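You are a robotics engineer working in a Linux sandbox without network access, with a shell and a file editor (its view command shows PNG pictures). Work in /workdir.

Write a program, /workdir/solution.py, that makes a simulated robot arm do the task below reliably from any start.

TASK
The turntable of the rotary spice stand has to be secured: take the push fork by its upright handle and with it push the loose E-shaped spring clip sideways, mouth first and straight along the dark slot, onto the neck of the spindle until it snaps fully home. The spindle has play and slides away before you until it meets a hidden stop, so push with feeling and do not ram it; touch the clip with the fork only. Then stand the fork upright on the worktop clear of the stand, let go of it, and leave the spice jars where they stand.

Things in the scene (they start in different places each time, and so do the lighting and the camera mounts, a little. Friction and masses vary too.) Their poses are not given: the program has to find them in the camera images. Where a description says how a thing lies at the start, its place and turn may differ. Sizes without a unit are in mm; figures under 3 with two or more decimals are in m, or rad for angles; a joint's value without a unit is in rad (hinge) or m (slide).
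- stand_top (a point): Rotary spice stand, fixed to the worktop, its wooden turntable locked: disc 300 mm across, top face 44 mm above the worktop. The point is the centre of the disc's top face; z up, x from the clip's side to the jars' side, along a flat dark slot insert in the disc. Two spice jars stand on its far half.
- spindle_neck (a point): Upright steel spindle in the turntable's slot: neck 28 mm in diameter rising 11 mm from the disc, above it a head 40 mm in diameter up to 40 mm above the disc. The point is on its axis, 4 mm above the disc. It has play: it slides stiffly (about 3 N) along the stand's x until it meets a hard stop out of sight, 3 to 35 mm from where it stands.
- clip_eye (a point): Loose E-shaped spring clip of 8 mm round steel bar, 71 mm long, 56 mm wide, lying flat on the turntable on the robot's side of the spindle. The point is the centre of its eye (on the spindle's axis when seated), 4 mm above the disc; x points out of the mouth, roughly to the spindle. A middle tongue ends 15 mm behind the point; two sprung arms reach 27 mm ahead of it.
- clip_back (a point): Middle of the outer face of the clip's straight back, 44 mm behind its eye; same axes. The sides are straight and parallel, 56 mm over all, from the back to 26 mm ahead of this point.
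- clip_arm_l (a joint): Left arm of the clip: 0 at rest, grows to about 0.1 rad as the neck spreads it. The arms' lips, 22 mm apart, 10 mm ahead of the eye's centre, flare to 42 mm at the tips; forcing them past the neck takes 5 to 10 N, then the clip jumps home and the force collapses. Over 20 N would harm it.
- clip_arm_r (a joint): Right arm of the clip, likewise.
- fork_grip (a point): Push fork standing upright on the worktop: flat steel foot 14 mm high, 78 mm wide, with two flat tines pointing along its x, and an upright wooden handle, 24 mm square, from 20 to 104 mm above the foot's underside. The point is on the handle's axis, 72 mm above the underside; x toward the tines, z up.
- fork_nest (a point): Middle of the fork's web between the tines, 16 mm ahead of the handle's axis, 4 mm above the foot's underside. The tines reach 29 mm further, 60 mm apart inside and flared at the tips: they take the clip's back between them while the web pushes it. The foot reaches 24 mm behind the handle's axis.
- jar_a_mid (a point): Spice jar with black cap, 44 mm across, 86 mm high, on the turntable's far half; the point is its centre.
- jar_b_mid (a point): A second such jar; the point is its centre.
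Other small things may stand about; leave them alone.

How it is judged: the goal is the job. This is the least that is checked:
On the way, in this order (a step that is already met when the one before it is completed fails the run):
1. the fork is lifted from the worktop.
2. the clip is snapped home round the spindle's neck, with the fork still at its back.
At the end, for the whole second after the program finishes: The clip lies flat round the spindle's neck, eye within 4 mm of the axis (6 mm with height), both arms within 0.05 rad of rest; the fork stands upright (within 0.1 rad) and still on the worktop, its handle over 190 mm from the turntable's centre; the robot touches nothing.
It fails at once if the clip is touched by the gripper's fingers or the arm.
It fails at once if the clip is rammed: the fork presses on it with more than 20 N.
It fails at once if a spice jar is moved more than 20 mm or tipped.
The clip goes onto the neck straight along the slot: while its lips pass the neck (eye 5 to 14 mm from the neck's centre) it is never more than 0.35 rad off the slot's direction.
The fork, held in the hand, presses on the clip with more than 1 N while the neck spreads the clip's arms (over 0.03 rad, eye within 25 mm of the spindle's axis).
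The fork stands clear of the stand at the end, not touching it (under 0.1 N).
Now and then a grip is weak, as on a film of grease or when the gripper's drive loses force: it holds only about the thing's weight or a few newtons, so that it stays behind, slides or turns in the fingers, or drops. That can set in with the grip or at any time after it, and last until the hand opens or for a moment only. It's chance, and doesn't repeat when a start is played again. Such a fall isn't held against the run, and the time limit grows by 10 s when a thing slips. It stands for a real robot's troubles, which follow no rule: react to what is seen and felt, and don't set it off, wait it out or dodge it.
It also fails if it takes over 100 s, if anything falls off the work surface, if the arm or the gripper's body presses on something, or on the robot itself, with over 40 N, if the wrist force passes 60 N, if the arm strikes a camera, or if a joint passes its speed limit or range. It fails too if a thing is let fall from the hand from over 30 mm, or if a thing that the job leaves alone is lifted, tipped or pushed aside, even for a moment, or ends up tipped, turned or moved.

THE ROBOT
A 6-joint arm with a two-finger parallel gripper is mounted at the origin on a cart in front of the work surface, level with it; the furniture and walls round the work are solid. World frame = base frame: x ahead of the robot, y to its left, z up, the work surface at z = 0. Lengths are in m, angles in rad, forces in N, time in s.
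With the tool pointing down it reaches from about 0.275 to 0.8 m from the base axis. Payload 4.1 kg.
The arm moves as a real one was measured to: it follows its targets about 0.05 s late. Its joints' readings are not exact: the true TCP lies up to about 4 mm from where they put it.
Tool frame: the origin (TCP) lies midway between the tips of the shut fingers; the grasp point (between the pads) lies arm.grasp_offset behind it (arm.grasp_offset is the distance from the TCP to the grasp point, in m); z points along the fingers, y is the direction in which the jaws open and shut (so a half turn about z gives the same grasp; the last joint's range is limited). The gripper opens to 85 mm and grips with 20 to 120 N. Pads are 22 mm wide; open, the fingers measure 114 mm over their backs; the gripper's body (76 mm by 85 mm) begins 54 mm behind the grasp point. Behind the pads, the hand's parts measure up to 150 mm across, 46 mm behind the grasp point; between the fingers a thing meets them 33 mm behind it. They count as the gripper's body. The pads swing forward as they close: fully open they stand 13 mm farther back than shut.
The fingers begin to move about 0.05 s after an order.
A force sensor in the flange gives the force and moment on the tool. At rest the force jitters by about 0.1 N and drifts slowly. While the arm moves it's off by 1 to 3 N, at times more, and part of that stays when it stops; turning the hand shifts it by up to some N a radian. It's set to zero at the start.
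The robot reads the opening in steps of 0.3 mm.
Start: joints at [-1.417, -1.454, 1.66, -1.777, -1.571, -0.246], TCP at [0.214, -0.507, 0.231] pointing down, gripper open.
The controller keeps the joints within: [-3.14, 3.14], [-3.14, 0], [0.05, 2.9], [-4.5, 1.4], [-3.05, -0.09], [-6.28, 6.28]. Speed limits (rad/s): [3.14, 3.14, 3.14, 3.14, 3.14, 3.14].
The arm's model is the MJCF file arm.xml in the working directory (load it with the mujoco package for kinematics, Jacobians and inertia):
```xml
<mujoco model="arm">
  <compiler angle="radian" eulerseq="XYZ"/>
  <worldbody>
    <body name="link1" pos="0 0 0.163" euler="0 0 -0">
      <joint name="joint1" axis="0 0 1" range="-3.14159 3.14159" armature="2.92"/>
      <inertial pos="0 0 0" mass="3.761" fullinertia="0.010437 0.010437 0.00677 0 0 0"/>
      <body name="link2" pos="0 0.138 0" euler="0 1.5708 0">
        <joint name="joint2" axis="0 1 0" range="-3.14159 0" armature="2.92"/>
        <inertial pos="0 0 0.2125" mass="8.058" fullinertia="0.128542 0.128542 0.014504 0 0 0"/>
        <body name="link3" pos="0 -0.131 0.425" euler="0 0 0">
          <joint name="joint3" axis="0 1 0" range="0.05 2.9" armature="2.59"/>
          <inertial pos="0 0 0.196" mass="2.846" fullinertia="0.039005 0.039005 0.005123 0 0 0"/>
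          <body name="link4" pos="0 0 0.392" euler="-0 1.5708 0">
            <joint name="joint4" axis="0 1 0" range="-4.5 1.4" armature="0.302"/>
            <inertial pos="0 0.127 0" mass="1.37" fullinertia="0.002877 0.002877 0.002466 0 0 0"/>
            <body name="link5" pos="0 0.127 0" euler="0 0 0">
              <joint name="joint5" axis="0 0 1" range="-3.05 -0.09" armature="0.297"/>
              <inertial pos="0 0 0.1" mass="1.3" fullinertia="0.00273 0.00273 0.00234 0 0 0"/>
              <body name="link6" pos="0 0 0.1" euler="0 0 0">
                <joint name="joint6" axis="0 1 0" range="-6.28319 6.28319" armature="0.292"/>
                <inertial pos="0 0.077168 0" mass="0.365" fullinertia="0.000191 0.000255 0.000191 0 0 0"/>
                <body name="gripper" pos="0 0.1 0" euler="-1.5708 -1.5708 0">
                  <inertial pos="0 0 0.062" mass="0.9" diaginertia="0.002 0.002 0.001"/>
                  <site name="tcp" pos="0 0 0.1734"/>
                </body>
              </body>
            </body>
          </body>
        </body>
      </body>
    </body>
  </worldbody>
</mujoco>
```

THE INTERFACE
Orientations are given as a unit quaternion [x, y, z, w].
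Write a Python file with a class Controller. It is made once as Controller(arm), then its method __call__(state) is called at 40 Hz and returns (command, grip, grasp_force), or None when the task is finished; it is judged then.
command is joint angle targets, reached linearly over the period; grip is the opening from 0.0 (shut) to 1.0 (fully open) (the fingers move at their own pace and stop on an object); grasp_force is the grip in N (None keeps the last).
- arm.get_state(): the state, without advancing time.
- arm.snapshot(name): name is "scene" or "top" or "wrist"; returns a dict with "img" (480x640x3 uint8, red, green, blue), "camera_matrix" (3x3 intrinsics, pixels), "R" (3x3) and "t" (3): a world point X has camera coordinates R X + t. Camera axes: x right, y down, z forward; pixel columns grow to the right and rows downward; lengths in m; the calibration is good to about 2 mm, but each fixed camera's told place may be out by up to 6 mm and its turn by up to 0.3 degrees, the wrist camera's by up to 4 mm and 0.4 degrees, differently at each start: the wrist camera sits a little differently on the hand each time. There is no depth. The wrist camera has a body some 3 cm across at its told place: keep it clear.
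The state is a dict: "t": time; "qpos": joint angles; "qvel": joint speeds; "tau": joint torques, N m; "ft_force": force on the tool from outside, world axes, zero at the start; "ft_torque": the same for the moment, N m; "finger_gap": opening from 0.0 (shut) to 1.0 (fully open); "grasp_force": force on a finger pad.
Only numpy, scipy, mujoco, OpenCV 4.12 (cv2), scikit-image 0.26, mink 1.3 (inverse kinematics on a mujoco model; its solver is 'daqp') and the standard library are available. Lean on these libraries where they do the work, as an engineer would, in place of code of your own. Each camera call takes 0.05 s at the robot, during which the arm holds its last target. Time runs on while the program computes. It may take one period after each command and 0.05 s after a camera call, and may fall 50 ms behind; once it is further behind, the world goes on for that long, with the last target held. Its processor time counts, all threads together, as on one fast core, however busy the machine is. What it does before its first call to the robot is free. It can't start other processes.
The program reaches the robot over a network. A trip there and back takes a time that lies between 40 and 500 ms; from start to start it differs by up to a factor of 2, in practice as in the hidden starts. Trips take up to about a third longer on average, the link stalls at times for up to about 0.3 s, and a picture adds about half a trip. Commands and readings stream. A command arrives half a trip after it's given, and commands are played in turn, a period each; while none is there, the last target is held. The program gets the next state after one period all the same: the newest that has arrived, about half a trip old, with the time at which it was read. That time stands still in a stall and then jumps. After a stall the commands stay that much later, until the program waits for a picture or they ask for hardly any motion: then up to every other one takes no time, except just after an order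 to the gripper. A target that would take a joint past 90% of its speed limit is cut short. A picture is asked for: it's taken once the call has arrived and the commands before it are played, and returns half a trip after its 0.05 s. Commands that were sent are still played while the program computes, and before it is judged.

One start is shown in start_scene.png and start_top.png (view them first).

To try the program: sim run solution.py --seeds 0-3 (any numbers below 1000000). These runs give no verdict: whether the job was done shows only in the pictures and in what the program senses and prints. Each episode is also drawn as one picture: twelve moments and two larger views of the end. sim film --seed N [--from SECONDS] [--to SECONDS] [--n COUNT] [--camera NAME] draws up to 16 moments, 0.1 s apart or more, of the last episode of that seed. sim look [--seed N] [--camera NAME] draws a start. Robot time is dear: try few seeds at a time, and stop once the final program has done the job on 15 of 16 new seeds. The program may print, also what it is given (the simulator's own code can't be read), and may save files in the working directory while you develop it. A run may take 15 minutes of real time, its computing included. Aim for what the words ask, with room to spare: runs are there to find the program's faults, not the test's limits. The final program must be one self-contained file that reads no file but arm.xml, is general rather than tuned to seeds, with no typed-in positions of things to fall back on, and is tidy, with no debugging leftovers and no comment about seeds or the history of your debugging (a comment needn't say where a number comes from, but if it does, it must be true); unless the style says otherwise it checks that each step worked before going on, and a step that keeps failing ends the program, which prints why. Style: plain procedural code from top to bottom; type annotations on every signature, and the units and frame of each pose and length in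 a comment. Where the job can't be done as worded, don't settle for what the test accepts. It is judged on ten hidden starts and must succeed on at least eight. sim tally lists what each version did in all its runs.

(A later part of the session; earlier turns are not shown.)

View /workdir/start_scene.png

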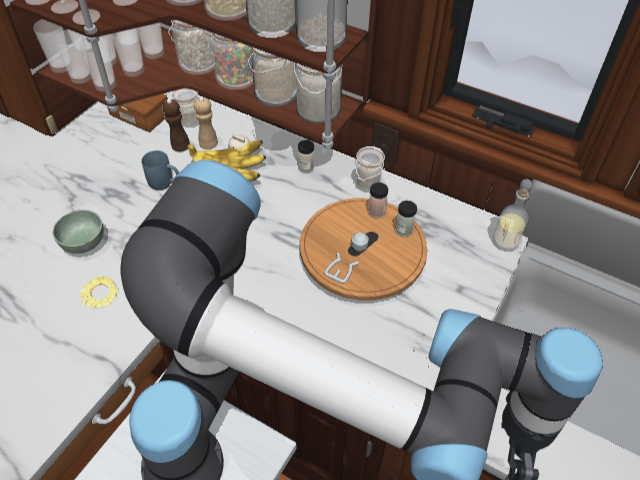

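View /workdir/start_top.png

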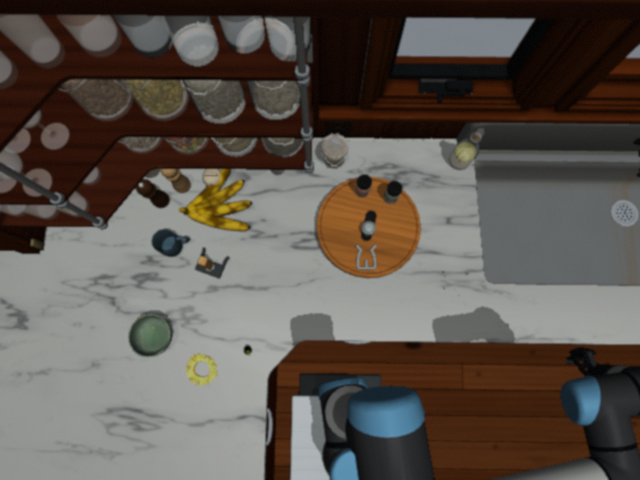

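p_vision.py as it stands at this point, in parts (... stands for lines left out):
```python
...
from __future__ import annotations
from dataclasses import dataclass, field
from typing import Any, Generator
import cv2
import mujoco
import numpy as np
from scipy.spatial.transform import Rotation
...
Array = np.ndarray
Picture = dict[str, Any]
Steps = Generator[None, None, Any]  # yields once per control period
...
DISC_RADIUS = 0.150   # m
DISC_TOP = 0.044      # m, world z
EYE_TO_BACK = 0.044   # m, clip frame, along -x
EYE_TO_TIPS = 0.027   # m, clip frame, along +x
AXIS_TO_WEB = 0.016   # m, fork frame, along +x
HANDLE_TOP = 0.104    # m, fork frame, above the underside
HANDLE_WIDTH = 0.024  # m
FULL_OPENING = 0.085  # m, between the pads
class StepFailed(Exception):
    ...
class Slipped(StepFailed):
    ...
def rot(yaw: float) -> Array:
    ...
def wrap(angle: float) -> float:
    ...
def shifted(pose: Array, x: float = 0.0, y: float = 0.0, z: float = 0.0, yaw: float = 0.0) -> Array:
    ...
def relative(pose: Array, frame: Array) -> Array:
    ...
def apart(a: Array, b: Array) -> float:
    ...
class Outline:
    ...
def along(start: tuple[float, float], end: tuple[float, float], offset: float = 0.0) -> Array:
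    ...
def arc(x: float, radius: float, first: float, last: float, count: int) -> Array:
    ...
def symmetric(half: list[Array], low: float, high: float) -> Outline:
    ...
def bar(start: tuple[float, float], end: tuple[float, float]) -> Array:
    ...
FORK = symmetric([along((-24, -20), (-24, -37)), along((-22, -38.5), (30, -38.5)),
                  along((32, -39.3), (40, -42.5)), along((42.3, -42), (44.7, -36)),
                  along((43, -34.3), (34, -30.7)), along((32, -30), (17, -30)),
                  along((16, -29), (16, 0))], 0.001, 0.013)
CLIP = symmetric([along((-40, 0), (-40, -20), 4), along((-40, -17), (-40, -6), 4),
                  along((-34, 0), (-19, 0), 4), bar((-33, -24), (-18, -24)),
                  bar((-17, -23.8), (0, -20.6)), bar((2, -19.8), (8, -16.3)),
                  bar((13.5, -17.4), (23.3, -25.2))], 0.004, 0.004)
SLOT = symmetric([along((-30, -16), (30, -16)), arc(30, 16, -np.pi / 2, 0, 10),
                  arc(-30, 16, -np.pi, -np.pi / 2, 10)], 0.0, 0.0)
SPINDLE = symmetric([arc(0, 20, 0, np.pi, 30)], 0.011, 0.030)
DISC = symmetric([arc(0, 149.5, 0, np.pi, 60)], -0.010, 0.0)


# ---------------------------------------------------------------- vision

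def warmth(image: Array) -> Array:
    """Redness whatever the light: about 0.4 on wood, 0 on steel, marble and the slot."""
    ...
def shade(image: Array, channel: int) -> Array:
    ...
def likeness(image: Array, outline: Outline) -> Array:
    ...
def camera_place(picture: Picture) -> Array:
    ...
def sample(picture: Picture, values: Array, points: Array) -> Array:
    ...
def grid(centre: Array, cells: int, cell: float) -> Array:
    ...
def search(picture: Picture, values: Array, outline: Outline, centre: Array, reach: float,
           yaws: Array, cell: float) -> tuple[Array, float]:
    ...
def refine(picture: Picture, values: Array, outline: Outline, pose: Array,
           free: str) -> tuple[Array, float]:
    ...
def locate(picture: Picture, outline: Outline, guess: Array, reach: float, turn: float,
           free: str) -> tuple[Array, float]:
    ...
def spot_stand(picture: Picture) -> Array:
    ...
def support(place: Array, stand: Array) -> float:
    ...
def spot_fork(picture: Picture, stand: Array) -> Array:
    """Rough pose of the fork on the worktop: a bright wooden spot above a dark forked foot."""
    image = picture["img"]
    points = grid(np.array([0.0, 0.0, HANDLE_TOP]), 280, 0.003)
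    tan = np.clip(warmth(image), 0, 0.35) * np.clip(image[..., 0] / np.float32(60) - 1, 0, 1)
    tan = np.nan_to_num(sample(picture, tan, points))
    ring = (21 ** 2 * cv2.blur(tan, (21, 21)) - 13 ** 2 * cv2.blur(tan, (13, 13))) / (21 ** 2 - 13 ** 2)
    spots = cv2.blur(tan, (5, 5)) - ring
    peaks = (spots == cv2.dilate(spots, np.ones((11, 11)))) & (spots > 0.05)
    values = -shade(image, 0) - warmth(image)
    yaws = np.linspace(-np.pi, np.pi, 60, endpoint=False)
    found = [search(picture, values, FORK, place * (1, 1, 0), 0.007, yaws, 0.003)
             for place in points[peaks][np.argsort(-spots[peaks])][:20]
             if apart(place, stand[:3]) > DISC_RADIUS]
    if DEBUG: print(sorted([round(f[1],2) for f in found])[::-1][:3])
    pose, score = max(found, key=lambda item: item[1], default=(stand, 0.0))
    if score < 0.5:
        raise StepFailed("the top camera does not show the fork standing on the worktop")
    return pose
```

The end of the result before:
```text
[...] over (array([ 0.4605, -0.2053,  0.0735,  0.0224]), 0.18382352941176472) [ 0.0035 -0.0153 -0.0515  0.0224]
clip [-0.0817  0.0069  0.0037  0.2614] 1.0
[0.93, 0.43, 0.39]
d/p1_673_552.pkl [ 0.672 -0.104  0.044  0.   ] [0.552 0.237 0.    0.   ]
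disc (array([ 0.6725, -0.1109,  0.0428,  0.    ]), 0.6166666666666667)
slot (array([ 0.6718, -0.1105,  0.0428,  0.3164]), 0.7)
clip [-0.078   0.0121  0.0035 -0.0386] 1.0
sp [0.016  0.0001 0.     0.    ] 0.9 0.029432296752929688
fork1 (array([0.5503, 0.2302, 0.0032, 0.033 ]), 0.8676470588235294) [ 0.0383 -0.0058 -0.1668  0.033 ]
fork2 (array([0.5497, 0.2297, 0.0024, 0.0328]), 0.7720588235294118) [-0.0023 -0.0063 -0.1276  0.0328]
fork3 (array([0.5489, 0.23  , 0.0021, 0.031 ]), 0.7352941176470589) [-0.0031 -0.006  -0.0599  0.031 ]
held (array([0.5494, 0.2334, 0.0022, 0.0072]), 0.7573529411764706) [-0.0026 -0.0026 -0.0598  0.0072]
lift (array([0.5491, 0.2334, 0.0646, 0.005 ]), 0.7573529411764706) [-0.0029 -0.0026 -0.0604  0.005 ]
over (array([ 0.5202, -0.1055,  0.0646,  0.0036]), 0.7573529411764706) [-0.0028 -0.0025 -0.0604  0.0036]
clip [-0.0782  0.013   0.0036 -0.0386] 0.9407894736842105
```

```bash
cd /workdir; sed -i '/if DEBUG/d; s/arc(0, 149.5, 0, np.pi, 60)/arc(0, 147.7, 0, np.pi, 60)/; s/values = -shade(image, 0) - warmth(image)/values = likeness(image, FORK)/' p_vision.py
cat > p_task.py <<'E'

# ---------------------------------------------------------------- the arm

PERIOD = 0.025       # s
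GRIP_FORCE = 100.0   # N
JAWS_OPEN = 0.7      # share of the full opening used round the handle
BUMP_FORCE = 25.0    # N, change of the wrist force that stops a free move


@dataclass
class Rig:
    """The robot, its present orders and what is known of the scene."""
    arm: Any
    model: mujoco.MjModel
    data: mujoco.MjData
    state: dict[str, Any]
    joints: Array                 # rad, ordered
    hand: Array                   # ordered pose of the TCP: pointing down, yaw of the tool's x
    opening: float = 1.0          # ordered, 0 to 1
    forces: list[Array] = field(default_factory=list)  # N, world: the latest wrist readings
    grasp: Array | None = None    # pose of the held fork in the hand's frame, as the camera sees it
    stand: Array = field(default_factory=lambda: np.zeros(4))    # pose of the disc's top, x along the slot
    clip: Array = field(default_factory=lambda: np.zeros(4))     # pose, as last seen
    spindle: Array = field(default_factory=lambda: np.zeros(4))  # pose, as last seen, x along the slot


def tool_frame(rig: Rig, joints: Array) -> tuple[Array, Array]:
    """Position (m) and rotation matrix of the TCP in the world."""
    rig.data.qpos[:] = joints
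    mujoco.mj_kinematics(rig.model, rig.data)
    return rig.data.site_xpos[0].copy(), rig.data.site_xmat[0].reshape(3, 3).copy()


def sensed_hand(rig: Rig) -> Array:
    """Pose of the TCP by the latest joint readings."""
    position, rotation = tool_frame(rig, rig.state["qpos"])
    return np.r_[position, np.arctan2(rotation[1, 0], rotation[0, 0])]


def sensed_force(rig: Rig, count: int) -> Array:
    """Mean of the latest wrist force readings (N, world)."""
    return np.mean(rig.forces[-count:], axis=0)


def order(rig: Rig, hand: Array) -> None:
    """Set the joint targets that put the TCP at a pose."""
    cos, sin = np.cos(hand[3]), np.sin(hand[3])
    wanted = np.array([[cos, sin, 0], [sin, -cos, 0], [0, 0, -1]])
    joints, jacobian = rig.joints.copy(), np.zeros((6, 6))
    for _ in range(3):
        position, rotation = tool_frame(rig, joints)
        error = np.r_[hand[:3] - position, Rotation.from_matrix(wanted @ rotation.T).as_rotvec()]
        mujoco.mj_comPos(rig.model, rig.data)
        mujoco.mj_jacSite(rig.model, rig.data, jacobian[:3], jacobian[3:], 0)
        joints += np.linalg.solve(jacobian, error)
    rig.joints, rig.hand = joints, hand.copy()


def grip_is_firm(rig: Rig) -> bool:
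    """Whether the pads press hard on something as wide as the handle."""
    gap = rig.state["finger_gap"] * FULL_OPENING  # m
    return abs(gap - HANDLE_WIDTH) < 0.005 and rig.state["grasp_force"] > 0.4 * GRIP_FORCE


def tick(rig: Rig) -> Steps:
    """Let one period pass, watching the grip while the fork is held."""
    yield
    if rig.grasp is not None and not grip_is_firm(rig):
        raise Slipped("the grip on the fork gave way")


def pause(rig: Rig, seconds: float) -> Steps:
    """Hold still."""
    for _ in range(round(seconds / PERIOD)):
        yield from tick(rig)


def move(rig: Rig, goal: Array, speed: float = 0.3) -> Steps:
    """Move the TCP smoothly and straight to a pose, at a mean speed (m/s)."""
    start, step = rig.hand, goal - rig.hand
    step[3] = wrap(step[3])
    distance = np.linalg.norm(step[:3])
    seconds = max(distance / speed, 2.2 * np.sqrt(distance), abs(step[3]) / 0.8, 0.15)
    count = int(np.ceil(seconds / PERIOD))
    rest = sensed_force(rig, 4)
    for u in np.arange(1, count + 1) / count:
        order(rig, start + step * u ** 3 * (10 - 15 * u + 6 * u ** 2))
        yield from tick(rig)
        if np.linalg.norm(sensed_force(rig, 2) - rest) > BUMP_FORCE:
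            order(rig, sensed_hand(rig))
            raise StepFailed("the hand ran into something")


def feel(rig: Rig, goal: Array, speed: float, lead: float, limit: float, rest: Array) -> Steps:
    """Creep toward a TCP pose at a speed (m/s); returns whether something resisted.

    Resistance is a force of limit (N) above the reading at rest (N, world). Orders run at most
    lead (m) ahead of the readings, which bounds the overshoot however slow the link is.
    """
    start, step = rig.hand, goal - rig.hand
    step[3] = wrap(step[3])
    length = max(float(np.linalg.norm(step[:3])), 1e-6)
    direction = step[:3] / length
    origin = sensed_hand(rig)
    ordered, waited = 0.0, 0.0  # m along the way; s since the orders last advanced
    while waited < 1.5:
        reached = float((sensed_hand(rig) - origin)[:3] @ direction)
        if (rest - sensed_force(rig, 2)) @ direction > limit:
            order(rig, start + step * min(ordered, reached) / length)
            return True
        if ordered == length and reached > length - 0.0003:
            break
        ahead = min(ordered + speed * PERIOD, reached + lead, length)
        waited = 0.0 if ahead > ordered else waited + PERIOD
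        ordered = max(ordered, ahead)
        order(rig, start + step * ordered / length)
        yield from tick(rig)
    return False


def look(rig: Rig) -> Steps:
    """Come to rest and return a wrist picture; the readings are up to date afterwards."""
    yield from pause(rig, 0.15)
    picture = rig.arm.snapshot("wrist")
    yield from pause(rig, 0.1)
    return picture


def set_jaws(rig: Rig, opening: float) -> Steps:
    """Open the fingers to a share of their travel, and wait until they are there."""
    rig.grasp, rig.opening = None, opening
    for _ in range(round(3.0 / PERIOD)):
        yield
        if abs(rig.state["finger_gap"] - opening) < 0.08:
            return
    raise StepFailed("the fingers do not open")


# ---------------------------------------------------------------- the job

GRIP_HEIGHT = 0.077   # m, grasp point above the fork's underside
CARRY_HEIGHT = 0.062  # m, world z of the fork's underside: above the clip on the disc
GLIDE_HEIGHT = 0.0015  # m, fork's underside above the disc while it pushes
PUSH_LIMIT = 14.0     # N
EYE_TO_FORK = EYE_TO_BACK + AXIS_TO_WEB  # m, clip's eye ahead of the handle's axis when nested


def hand_for(rig: Rig, fork: Array) -> Array:
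    """The TCP pose that puts the held fork at a pose."""
    yaw = fork[3] - rig.grasp[3]
    return np.r_[fork[:2] - rot(yaw) @ rig.grasp[:2], fork[2] - rig.grasp[2], yaw]


def held_fork(rig: Rig) -> Array:
    """Pose of the held fork at the ordered hand pose."""
    return shifted(rig.hand, *rig.grasp)


def at_height(pose: Array, z: float) -> Array:
    """The pose with another world z (m)."""
    return np.r_[pose[:2], z, pose[3]]


def survey(rig: Rig, rough: Array) -> Steps:
    """Measure the disc, slot, spindle and clip with the wrist camera, from the disc's rough pose."""
    outward = np.arctan2(rough[1], rough[0])
    yield from move(rig, shifted(np.r_[rough[:2], 0.20, outward], x=-0.085), 0.4)
    picture = yield from look(rig)
    values = likeness(picture["img"], DISC)
    disc, _ = search(picture, values, DISC, rough, 0.03, np.zeros(1), 0.003)
    disc, disc_share = refine(picture, values, DISC, disc, "xyz")
    rig.stand, slot_share = locate(picture, SLOT, np.r_[disc[:3], outward], 0.005, np.pi / 2, "xyr")
    rig.clip, clip_share = locate(picture, CLIP, shifted(rig.stand, x=-0.075), 0.045, 0.8, "xyzr")
    rig.spindle, spindle_share = locate(picture, SPINDLE, rig.stand, 0.04, 0.0, "xy")
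    log('survey', disc, rig.stand, relative(rig.clip, rig.stand), relative(rig.spindle, rig.stand), disc_share, slot_share, clip_share, spindle_share)
    if min(disc_share, slot_share) < 0.3 or min(clip_share, spindle_share) < 0.5:
        raise StepFailed("the wrist camera does not show the turntable, slot, spindle and clip")


def view_fork(rig: Rig, rough: Array) -> Steps:
    """Look down on the standing fork near a rough pose, and return its pose."""
    yield from move(rig, shifted(rough, x=-0.015, z=HANDLE_TOP + 0.03))
    picture = yield from look(rig)
    fork, share = locate(picture, FORK, rough, 0.025, 0.3, "xyzr")
    log('view_fork', fork, share)
    if share < 0.45 or abs(fork[2] - rough[2]) > 0.015:
        raise StepFailed("the fork is not standing where it was expected")
    return fork


def grip_fork(rig: Rig, fork: Array) -> Steps:
    """Grip the handle of the fork standing at a pose, the camera on the side of the tines."""
    hand = shifted(fork, z=GRIP_HEIGHT - rig.arm.grasp_offset)
    rig.opening = JAWS_OPEN
    yield from move(rig, at_height(hand, fork[2] + HANDLE_TOP + 0.012))
    yield from move(rig, hand, 0.07)
    rig.opening = 0.0
    for _ in range(round(0.5 / PERIOD)):
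        yield
    picture = yield from look(rig)
    if not grip_is_firm(rig):
        raise Slipped("the fingers have no firm hold of the handle")
    held, share = locate(picture, FORK, fork, 0.009, 0.1, "xyzr")
    if share < 0.4:
        raise StepFailed("the fork is not seen in the hand")
    rig.grasp = relative(held, sensed_hand(rig))
    log('grasp', rig.grasp, share)


def look_holding(rig: Rig) -> Steps:
    """Return a wrist picture, after checking in it that the fork has stayed put in the hand."""
    picture = yield from look(rig)
    hand = sensed_hand(rig)
    fork, share = refine(picture, likeness(picture["img"], FORK), FORK, shifted(hand, *rig.grasp), "xyzr")
    slip = relative(fork, hand) - rig.grasp
    log('hold', slip, share)
    if share < 0.35 or np.hypot(*slip[:2]) > 0.003 or abs(slip[2]) > 0.004:
        raise Slipped("the fork has moved in the hand")
    return picture


def see_clip(rig: Rig, picture: Picture, guess: Array, free: str) -> None:
    """Update the clip's pose from a picture, searching near a guessed pose."""
    clip, share = locate(picture, CLIP, guess, 0.024, 0.35, free)
    log('clip', relative(clip, rig.stand), share, 'in fork', relative(clip, held_fork(rig)))
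    if share < 0.4:
        raise StepFailed("the clip is not seen")
    rig.clip = clip


def see_spindle(rig: Rig, picture: Picture) -> None:
    """Update the spindle's pose from a picture."""
    guess = at_height(shifted(rig.spindle, x=0.008), rig.clip[2])
    spindle, share = locate(picture, SPINDLE, guess, 0.02, 0.0, "xy")
    log('spindle', relative(spindle, rig.stand), share)
    if share < 0.35:
        raise StepFailed("the spindle is not seen")
    rig.spindle = spindle


def parking_place(fork: Array, stand: Array) -> Array:
    """Where the fork stood, moved away from the stand if it stood close to it."""
    distance = apart(fork, stand)
    return fork + np.r_[(fork - stand)[:2] / distance * max(0.0, 0.225 - distance), 0.0, 0.0]


def carry(rig: Rig, goal: Array) -> Steps:
    """Carry the fork at its present height to above a pose, round the jars' half of the disc."""
    start = held_fork(rig)
    ends = np.array([relative(start, rig.stand), relative(goal, rig.stand)])[:, :2]
    line = np.linspace(ends[0], ends[1], 30)  # m, stand frame
    if np.any((line[:, 0] > -0.03) & (np.hypot(*line.T) < 0.21) & (np.abs(line[:, 1]) > 0.05)):
        side = np.sign(ends[:, 1].sum())
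        corner = shifted(rig.stand, x=-0.09, y=0.21 * side)
        yield from move(rig, hand_for(rig, np.r_[corner[:2], start[2:]]))
    yield from move(rig, hand_for(rig, at_height(goal, start[2])))


def lift(rig: Rig, fork: Array) -> Steps:
    """Raise the fork from its pose to the carrying height, out from under the disc's rim first."""
    clear = parking_place(fork, rig.stand)
    if support(fork, rig.stand) == 0.0 and apart(clear, fork) > 0.001:
        yield from move(rig, shifted(rig.hand, z=0.004))
        yield from move(rig, rig.hand + clear - fork)
    yield from move(rig, shifted(rig.hand, z=CARRY_HEIGHT - support(fork, rig.stand)))
    yield from look_holding(rig)


def engage(rig: Rig) -> Steps:
    """Bring the fork down to the disc behind the clip, with the clip's back between its tines."""
    yield from carry(rig, shifted(rig.clip, x=-EYE_TO_FORK - 0.010))
    picture = yield from look_holding(rig)
    see_clip(rig, picture, rig.clip, "xyzr")
    behind = shifted(rig.clip, x=-EYE_TO_FORK - 0.010)
    yield from move(rig, hand_for(rig, shifted(behind, z=0.012)))
    yield from move(rig, hand_for(rig, shifted(behind, z=0.003)))
    picture = yield from look_holding(rig)
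    see_clip(rig, picture, rig.clip, "xyzr")
    touched = yield from feel(rig, shifted(rig.hand, z=-0.008), 0.003, 0.0008, 4.0, sensed_force(rig, 4))
    log('touch', touched, held_fork(rig)[2] - rig.clip[2])
    if not touched:
        raise Slipped("the fork was not felt to touch the disc")
    if abs(held_fork(rig)[2] - rig.clip[2]) > 0.004:
        raise StepFailed("the fork came down on something above the disc")
    yield from move(rig, shifted(rig.hand, z=GLIDE_HEIGHT))


def line_up(rig: Rig) -> Steps:
    """Steer the clip onto the slot's centre line, its tips just short of the neck."""
    height = held_fork(rig)[2]
    yield from move(rig, hand_for(rig, at_height(shifted(rig.clip, x=-EYE_TO_FORK + 0.002), height)), 0.02)
    ready = shifted(rig.spindle, x=-EYE_TO_TIPS - 0.008)
    if relative(rig.clip, ready)[0] < -0.004:
        yield from move(rig, hand_for(rig, at_height(shifted(ready, x=-EYE_TO_FORK), height)), 0.025)
    picture = yield from look_holding(rig)
    see_clip(rig, picture, at_height(shifted(held_fork(rig), x=EYE_TO_FORK), rig.clip[2]), "xyr")
    see_spindle(rig, picture)
    offset = relative(rig.clip, rig.spindle)
    if abs(offset[1]) > 0.007 or abs(offset[3]) > 0.2:
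        raise StepFailed("the clip is not lined up with the slot")


def snap_home(rig: Rig) -> Steps:
    """Push the clip onto the neck in strokes.

    The spindle only gives way, so a stroke that ends short of the seat where the spindle was
    last seen cannot ram the clip against the hidden stop.
    """
    height = held_fork(rig)[2]
    rest = sensed_force(rig, 4)
    for _ in range(7):
        seat = at_height(shifted(rig.spindle, x=-EYE_TO_FORK), height)
        resisted = yield from feel(rig, hand_for(rig, shifted(seat, x=-0.002)), 0.010, 0.004, PUSH_LIMIT, rest)
        picture = yield from look_holding(rig)
        see_clip(rig, picture, at_height(shifted(held_fork(rig), x=EYE_TO_FORK), rig.clip[2]), "xyr")
        see_spindle(rig, picture)
        log('stroke', resisted, relative(rig.clip, rig.spindle), sensed_force(rig, 4) - rest)
        if apart(rig.clip, rig.spindle) < 0.004:
            break
        if resisted:
            raise StepFailed("the clip jams before it is home")
    else:
        raise StepFailed("the clip does not snap onto the neck")
    seat = at_height(shifted(rig.spindle, x=-EYE_TO_FORK), height)
    t = yield from feel(rig, hand_for(rig, shifted(seat, x=0.002)), 0.003, 0.0008, 4.0, sensed_force(rig, 4))
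    log('final', t, relative(held_fork(rig), seat))
    yield from move(rig, shifted(rig.hand, x=-0.006))
    picture = yield from look_holding(rig)
    see_clip(rig, picture, rig.clip, "xyr")
    see_spindle(rig, picture)
    log('home', relative(rig.clip, rig.spindle))
    if apart(rig.clip, rig.spindle) > 0.0025:
        raise StepFailed("the clip is not fully home")


def put_down(rig: Rig, place: Array) -> Steps:
    """Carry the fork to a pose on the worktop, stand it there and let go."""
    yield from move(rig, hand_for(rig, at_height(held_fork(rig), place[2] + CARRY_HEIGHT)))
    yield from carry(rig, place)
    yield from move(rig, hand_for(rig, shifted(place, z=0.012)))
    yield from look_holding(rig)
    yield from move(rig, hand_for(rig, shifted(place, z=0.003)))
    yield from pause(rig, 0.5)
    t = yield from feel(rig, shifted(rig.hand, z=-0.006), 0.003, 0.0008, 4.0, sensed_force(rig, 4))
    log('put', t, held_fork(rig) - place)
    yield from set_jaws(rig, JAWS_OPEN)
    yield from move(rig, at_height(rig.hand, place[2] + HANDLE_TOP + 0.03))


def job(rig: Rig) -> Steps:
    """The whole task."""
    yield
    picture = rig.arm.snapshot("top")
    stand = spot_stand(picture)
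    fork = spot_fork(picture, stand)
    yield from survey(rig, stand)
    yield from move(rig, at_height(shifted(fork, x=-0.015), 0.18))
    fork = yield from view_fork(rig, fork)
    place = parking_place(fork, rig.stand)
    yield from grip_fork(rig, fork)
    yield from lift(rig, fork)
    yield from engage(rig)
    yield from line_up(rig)
    yield from snap_home(rig)
    yield from put_down(rig, place)
    fork = yield from view_fork(rig, place)
    print("Done")


class Controller:
    """Runs the job one control period at a time."""

    def __init__(self, arm: Any) -> None:
        model = mujoco.MjModel.from_xml_path("arm.xml")
        state = arm.get_state()
        self.rig = Rig(arm, model, mujoco.MjData(model), state, np.array(state["qpos"]), np.zeros(4))
        self.rig.hand = sensed_hand(self.rig)
        self.steps = job(self.rig)

    def __call__(self, state: dict[str, Any]) -> tuple[Array, float, float] | None:
        rig = self.rig
        rig.state = state
        rig.forces = rig.forces[-15:] + [np.array(state["ft_force"])]
        try:
            next(self.steps)
        except StopIteration:
            return None
        except StepFailed as failure:
            print(f"Stopped: {failure}")
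            return None
        return rig.joints, rig.opening, GRIP_FORCE
E
cat > p_dev.py <<'E'

import pickle, time
np.set_printoptions(precision=4, suppress=True, linewidth=200)
_C = Controller
_me = []
def log(*a):
    print(f"{_me[0].rig.state['t']:.1f}", *[round(x, 4) if isinstance(x, float) else x for x in a])
class _Arm:
    def __init__(s, arm, pics): s.a = arm; s.pics = pics; s.grasp_offset = arm.grasp_offset
    def get_state(s): return s.a.get_state()
    def snapshot(s, n):
        t0 = s.a.get_state()['t']; p = s.a.snapshot(n); s.pics.append(dict(p, name=n, time=s.a.get_state()['t'], t0=t0, hand=_me[0].rig.hand.copy())); return p
class Controller(_C):
    def __init__(s, arm):
        s.pics = []; s.rows = []; _me[:] = [s]; super().__init__(_Arm(arm, s.pics))
    def __call__(s, st):
        try: r = super().__call__(st)
        except Exception:
            import traceback; traceback.print_exc(); r = None
        s.rows.append(np.r_[st['t'], sensed_hand(s.rig), s.rig.hand, st['ft_force'], st['ft_torque'], st['finger_gap'], st['grasp_force']])
        if r is None:
            n = f'd/r_{time.time_ns() // 1000000 % 10**9}.pkl'; print(n)
            pickle.dump(dict(pics=s.pics, rows=np.array(s.rows), stand=s.rig.stand), open(n, 'wb'))
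        return r
E
cat p_vision.py p_task.py p_dev.py > dev.py; sim run dev.py --seeds 0-1
```

```text
seed 0: ran (34.0 s, 0.1 s of it while the program computed)
  peaks (forces smoothed over 0.04 s; joint_speed as a share of its limit): {'wrist_N': 11.48, 'joint_speed': 0.4}
  printed:
    2.3 survey [ 0.6047 -0.1928  0.0456  0.    ] [ 0.6047 -0.1934  0.0456 -0.4597] [-0.0815  0.0062  0.0007  0.2654] [0.0163 0.0004 0.     0.    ] 0.6417 0.65 0.9868 0.9833
    5.2 view_fork [0.4173 0.416  0.0007 0.0257] 0.7426
    7.3 grasp [-0.0003 -0.0016 -0.0575 -0.0064] 0.7721
    8.3 hold [-0.0004 -0.      0.0001  0.0081] 0.7721
    10.6 hold [-0.0004 -0.0001 -0.0001  0.0071] 0.7647
    10.6 clip [-0.0814  0.0066  0.0002  0.2665] 1.0 in fork [ 0.0702  0.0004 -0.0178  0.001 ]
    11.5 hold [-0.0005 -0.0001 -0.0001  0.0069] 0.75
    11.5 clip [-0.0815  0.0067  0.0002  0.2668] 1.0 in fork [ 0.07    0.0001 -0.003   0.0003]
    12.7 touch True 0.0001
    16.2 hold [-0.0005 -0.0001 -0.0001  0.0072] 0.7647
    16.2 clip [-0.0186  0.0018  0.0002  0.0109] 0.8355 in fork [ 0.0601  0.0014 -0.0016  0.0109]
    16.2 spindle [0.0157 0.0004 0.0002 0.    ] 0.8833
    20.1 hold [-0.0004 -0.0001 -0.0002  0.0072] 0.6544
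    20.1 clip [0.0223 0.0001 0.0002 0.0059] 0.7961 in fork [ 0.0686 -0.0003 -0.0016  0.0059]
    20.1 spindle [0.0214 0.0002 0.0002 0.    ] 0.65
    20.1 stroke False [ 0.001  -0.0002  0.      0.0059] [ 0.2508 -0.1801  0.5407]
    25.0 final False [ 0.002 -0.     0.     0.   ]
    25.7 hold [-0.0004 -0.0001 -0.0001  0.0071] 0.6544
    25.7 clip [0.0223 0.     0.0002 0.0101] 0.8092 in fork [ 0.065  -0.0001 -0.0016  0.0101]
    25.7 spindle [0.0215 0.0002 0.0002 0.    ] 0.7
    25.7 home [ 0.0009 -0.0002  0.      0.0101]
    29.1 hold [-0.0005 -0.0002 -0.0003  0.0082] 0.7574
    30.8 put True [ 0.      0.      0.0014 -0.    ]
    32.6 view_fork [0.4177 0.4164 0.0022 0.0299] 0.7794
    Done
    d/r_224024499.pkl
seed 1: ran (34.96 s, 0.09 s of it while the program computed)
  peaks (forces smoothed over 0.04 s; joint_speed as a share of its limit): {'wrist_N': 8.55, 'joint_speed': 0.71}
  printed:
    2.5 survey [0.545  0.1061 0.045  0.    ] [0.5447 0.1061 0.045  0.5768] [-0.0782 -0.0025  0.0005 -0.2844] [-0.0048  0.0003  0.      0.    ] 0.625 0.73 1.0 0.9833
    4.5 view_fork [ 0.4919  0.3043  0.0022 -0.4276] 0.8162
    6.6 grasp [-0.0007  0.0021 -0.0593  0.0012] 0.7647
    8.1 hold [ 0.0002 -0.      0.0003 -0.0023] 0.7721
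    10.5 hold [ 0.0001 -0.0001  0.0001 -0.0013] 0.7721
    10.5 clip [-0.079  -0.0017 -0.0001 -0.2835] 1.0 in fork [ 0.069   0.0005 -0.0223  0.0009]
    11.4 hold [ 0.0001 -0.      0.0001 -0.001 ] 0.7574
    11.4 clip [-0.079  -0.0017  0.     -0.2837] 1.0 in fork [ 0.07    0.0001 -0.0029 -0.0002]
    12.4 touch True 0.0003
    15.2 hold [ 0.0002 -0.      0.0002 -0.0013] 0.7647
    15.2 clip [-0.0393  0.0002  0.     -0.0006] 0.9539 in fork [ 0.0605 -0.0001 -0.0018 -0.0006]
    15.2 spindle [-0.0065  0.0004  0.      0.    ] 0.7333
    20.3 hold [-0.0002 -0.      0.0001 -0.0017] 0.7721
    20.3 clip [-0.0087 -0.      0.      0.0009] 0.8684 in fork [ 0.0599 -0.0004 -0.0018  0.0009]
    20.3 spindle [ 0.0107 -0.0002  0.      0.    ] 0.85
    20.3 stroke False [-0.0194  0.0002  0.      0.0009] [-2.4445 -2.4267  0.2039]
    22.6 hold [ 0.0001 -0.      0.0001 -0.0014] 0.6691
    22.6 clip [ 0.016  -0.0004  0.     -0.0033] 0.8158 in fork [ 0.0673 -0.0002 -0.0018 -0.0033]
    22.6 spindle [ 0.0151 -0.0008  0.      0.    ] 0.6667
    22.6 stroke False [ 0.0009  0.0003  0.     -0.0033] [ 0.0134 -0.0363  0.0969]
    25.5 final True [0.0014 0.     0.     0.    ]
    26.1 hold [ 0.0001 -0.      0.0001 -0.0013] 0.6618
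    26.1 clip [ 0.0161 -0.0004  0.      0.0001] 0.8158 in fork [ 0.0656  0.0003 -0.0018  0.0001]
    26.1 spindle [ 0.0152 -0.0008  0.      0.    ] 0.6833
    26.1 home [0.0009 0.0004 0.     0.0001]
    29.6 hold [ 0.0004 -0.0002  0.0001  0.0004] 0.7868
    31.8 put True [ 0.      0.     -0.0006  0.    ]
    33.5 view_fork [ 0.4874  0.3236  0.002  -0.4288] 0.7794
    Done
    d/r_224026100.pkl
seed 0 drawn, picture: /workdir/pics/film_8_0.png
seed 1 drawn, picture: /workdir/pics/film_8_1.png
2 run
```

View /workdir/pics/film_8_1.png

```bash
cd /workdir; cat > plot.py <<'E'
import pickle,sys,numpy as np,cv2
# panels: force in stand frame, lead, hand x/z
out=[]
for f in sys.argv[1:]:
    o=pickle.load(open(f,'rb'));r=o['rows'];y=o['stand'][3];R=np.array([[np.cos(y),np.sin(y),0],[-np.sin(y),np.cos(y),0],[0,0,1]])
    W=1800;T=r[-1,0];im=np.full((450,W,3),255,np.uint8)
    def pl(v,y0,s,c): cv2.polylines(im,[np.c_[r[:,0]/T*W,np.clip(y0-v*s,0,449)].astype(np.int32)],False,c,1,cv2.LINE_AA)
    for k in range(-15,16,5): cv2.line(im,(0,150-k*9),(W,150-k*9),(215,)*3)
    for t in range(0,int(T),2): cv2.line(im,(int(t/T*W),0),(int(t/T*W),450),(225,)*3);cv2.putText(im,str(t),(int(t/T*W),12),0,.4,(0,0,0))
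    F=r[:,9:12]@R.T;L=(r[:,5:8]-r[:,1:4])@R.T
    for k in range(-2,3): cv2.line(im,(0,380-k*20),(W,380-k*20),(215,)*3)
    for i,c in enumerate([(0,0,255),(0,160,0),(255,0,0)]): pl(F[:,i],150,9,c);pl(np.clip(L[:,i],-.0035,.004),380,20000,c)
    pl(r[:,16],300,.3,(0,0,0))
    out.append(im)
cv2.imwrite('m1.png',np.vstack(out))
E
python plot.py d/r_224024499.pkl d/r_224026100.pkl
cat > pics.py <<'E'
import pickle,sys,numpy as np,cv2
o=pickle.load(open(sys.argv[1],'rb'));P=o['pics']
if len(sys.argv)>2: P=P[int(sys.argv[2]):int(sys.argv[3])]
L=[cv2.putText(cv2.resize(p['img'][...,::-1],(480,360),interpolation=cv2.INTER_AREA),f"{p['time']:.1f}",(5,20),0,.7,(0,255,0),2) for p in P]
L+=[L[0]*0]*(-len(L)%4)
cv2.imwrite('m2.png',np.vstack([np.hstack(L[i:i+4]) for i in range(0,len(L),4)]))
E
python pics.py d/r_224026100.pkl
```

View /workdir/m1.png

View /workdir/m2.png

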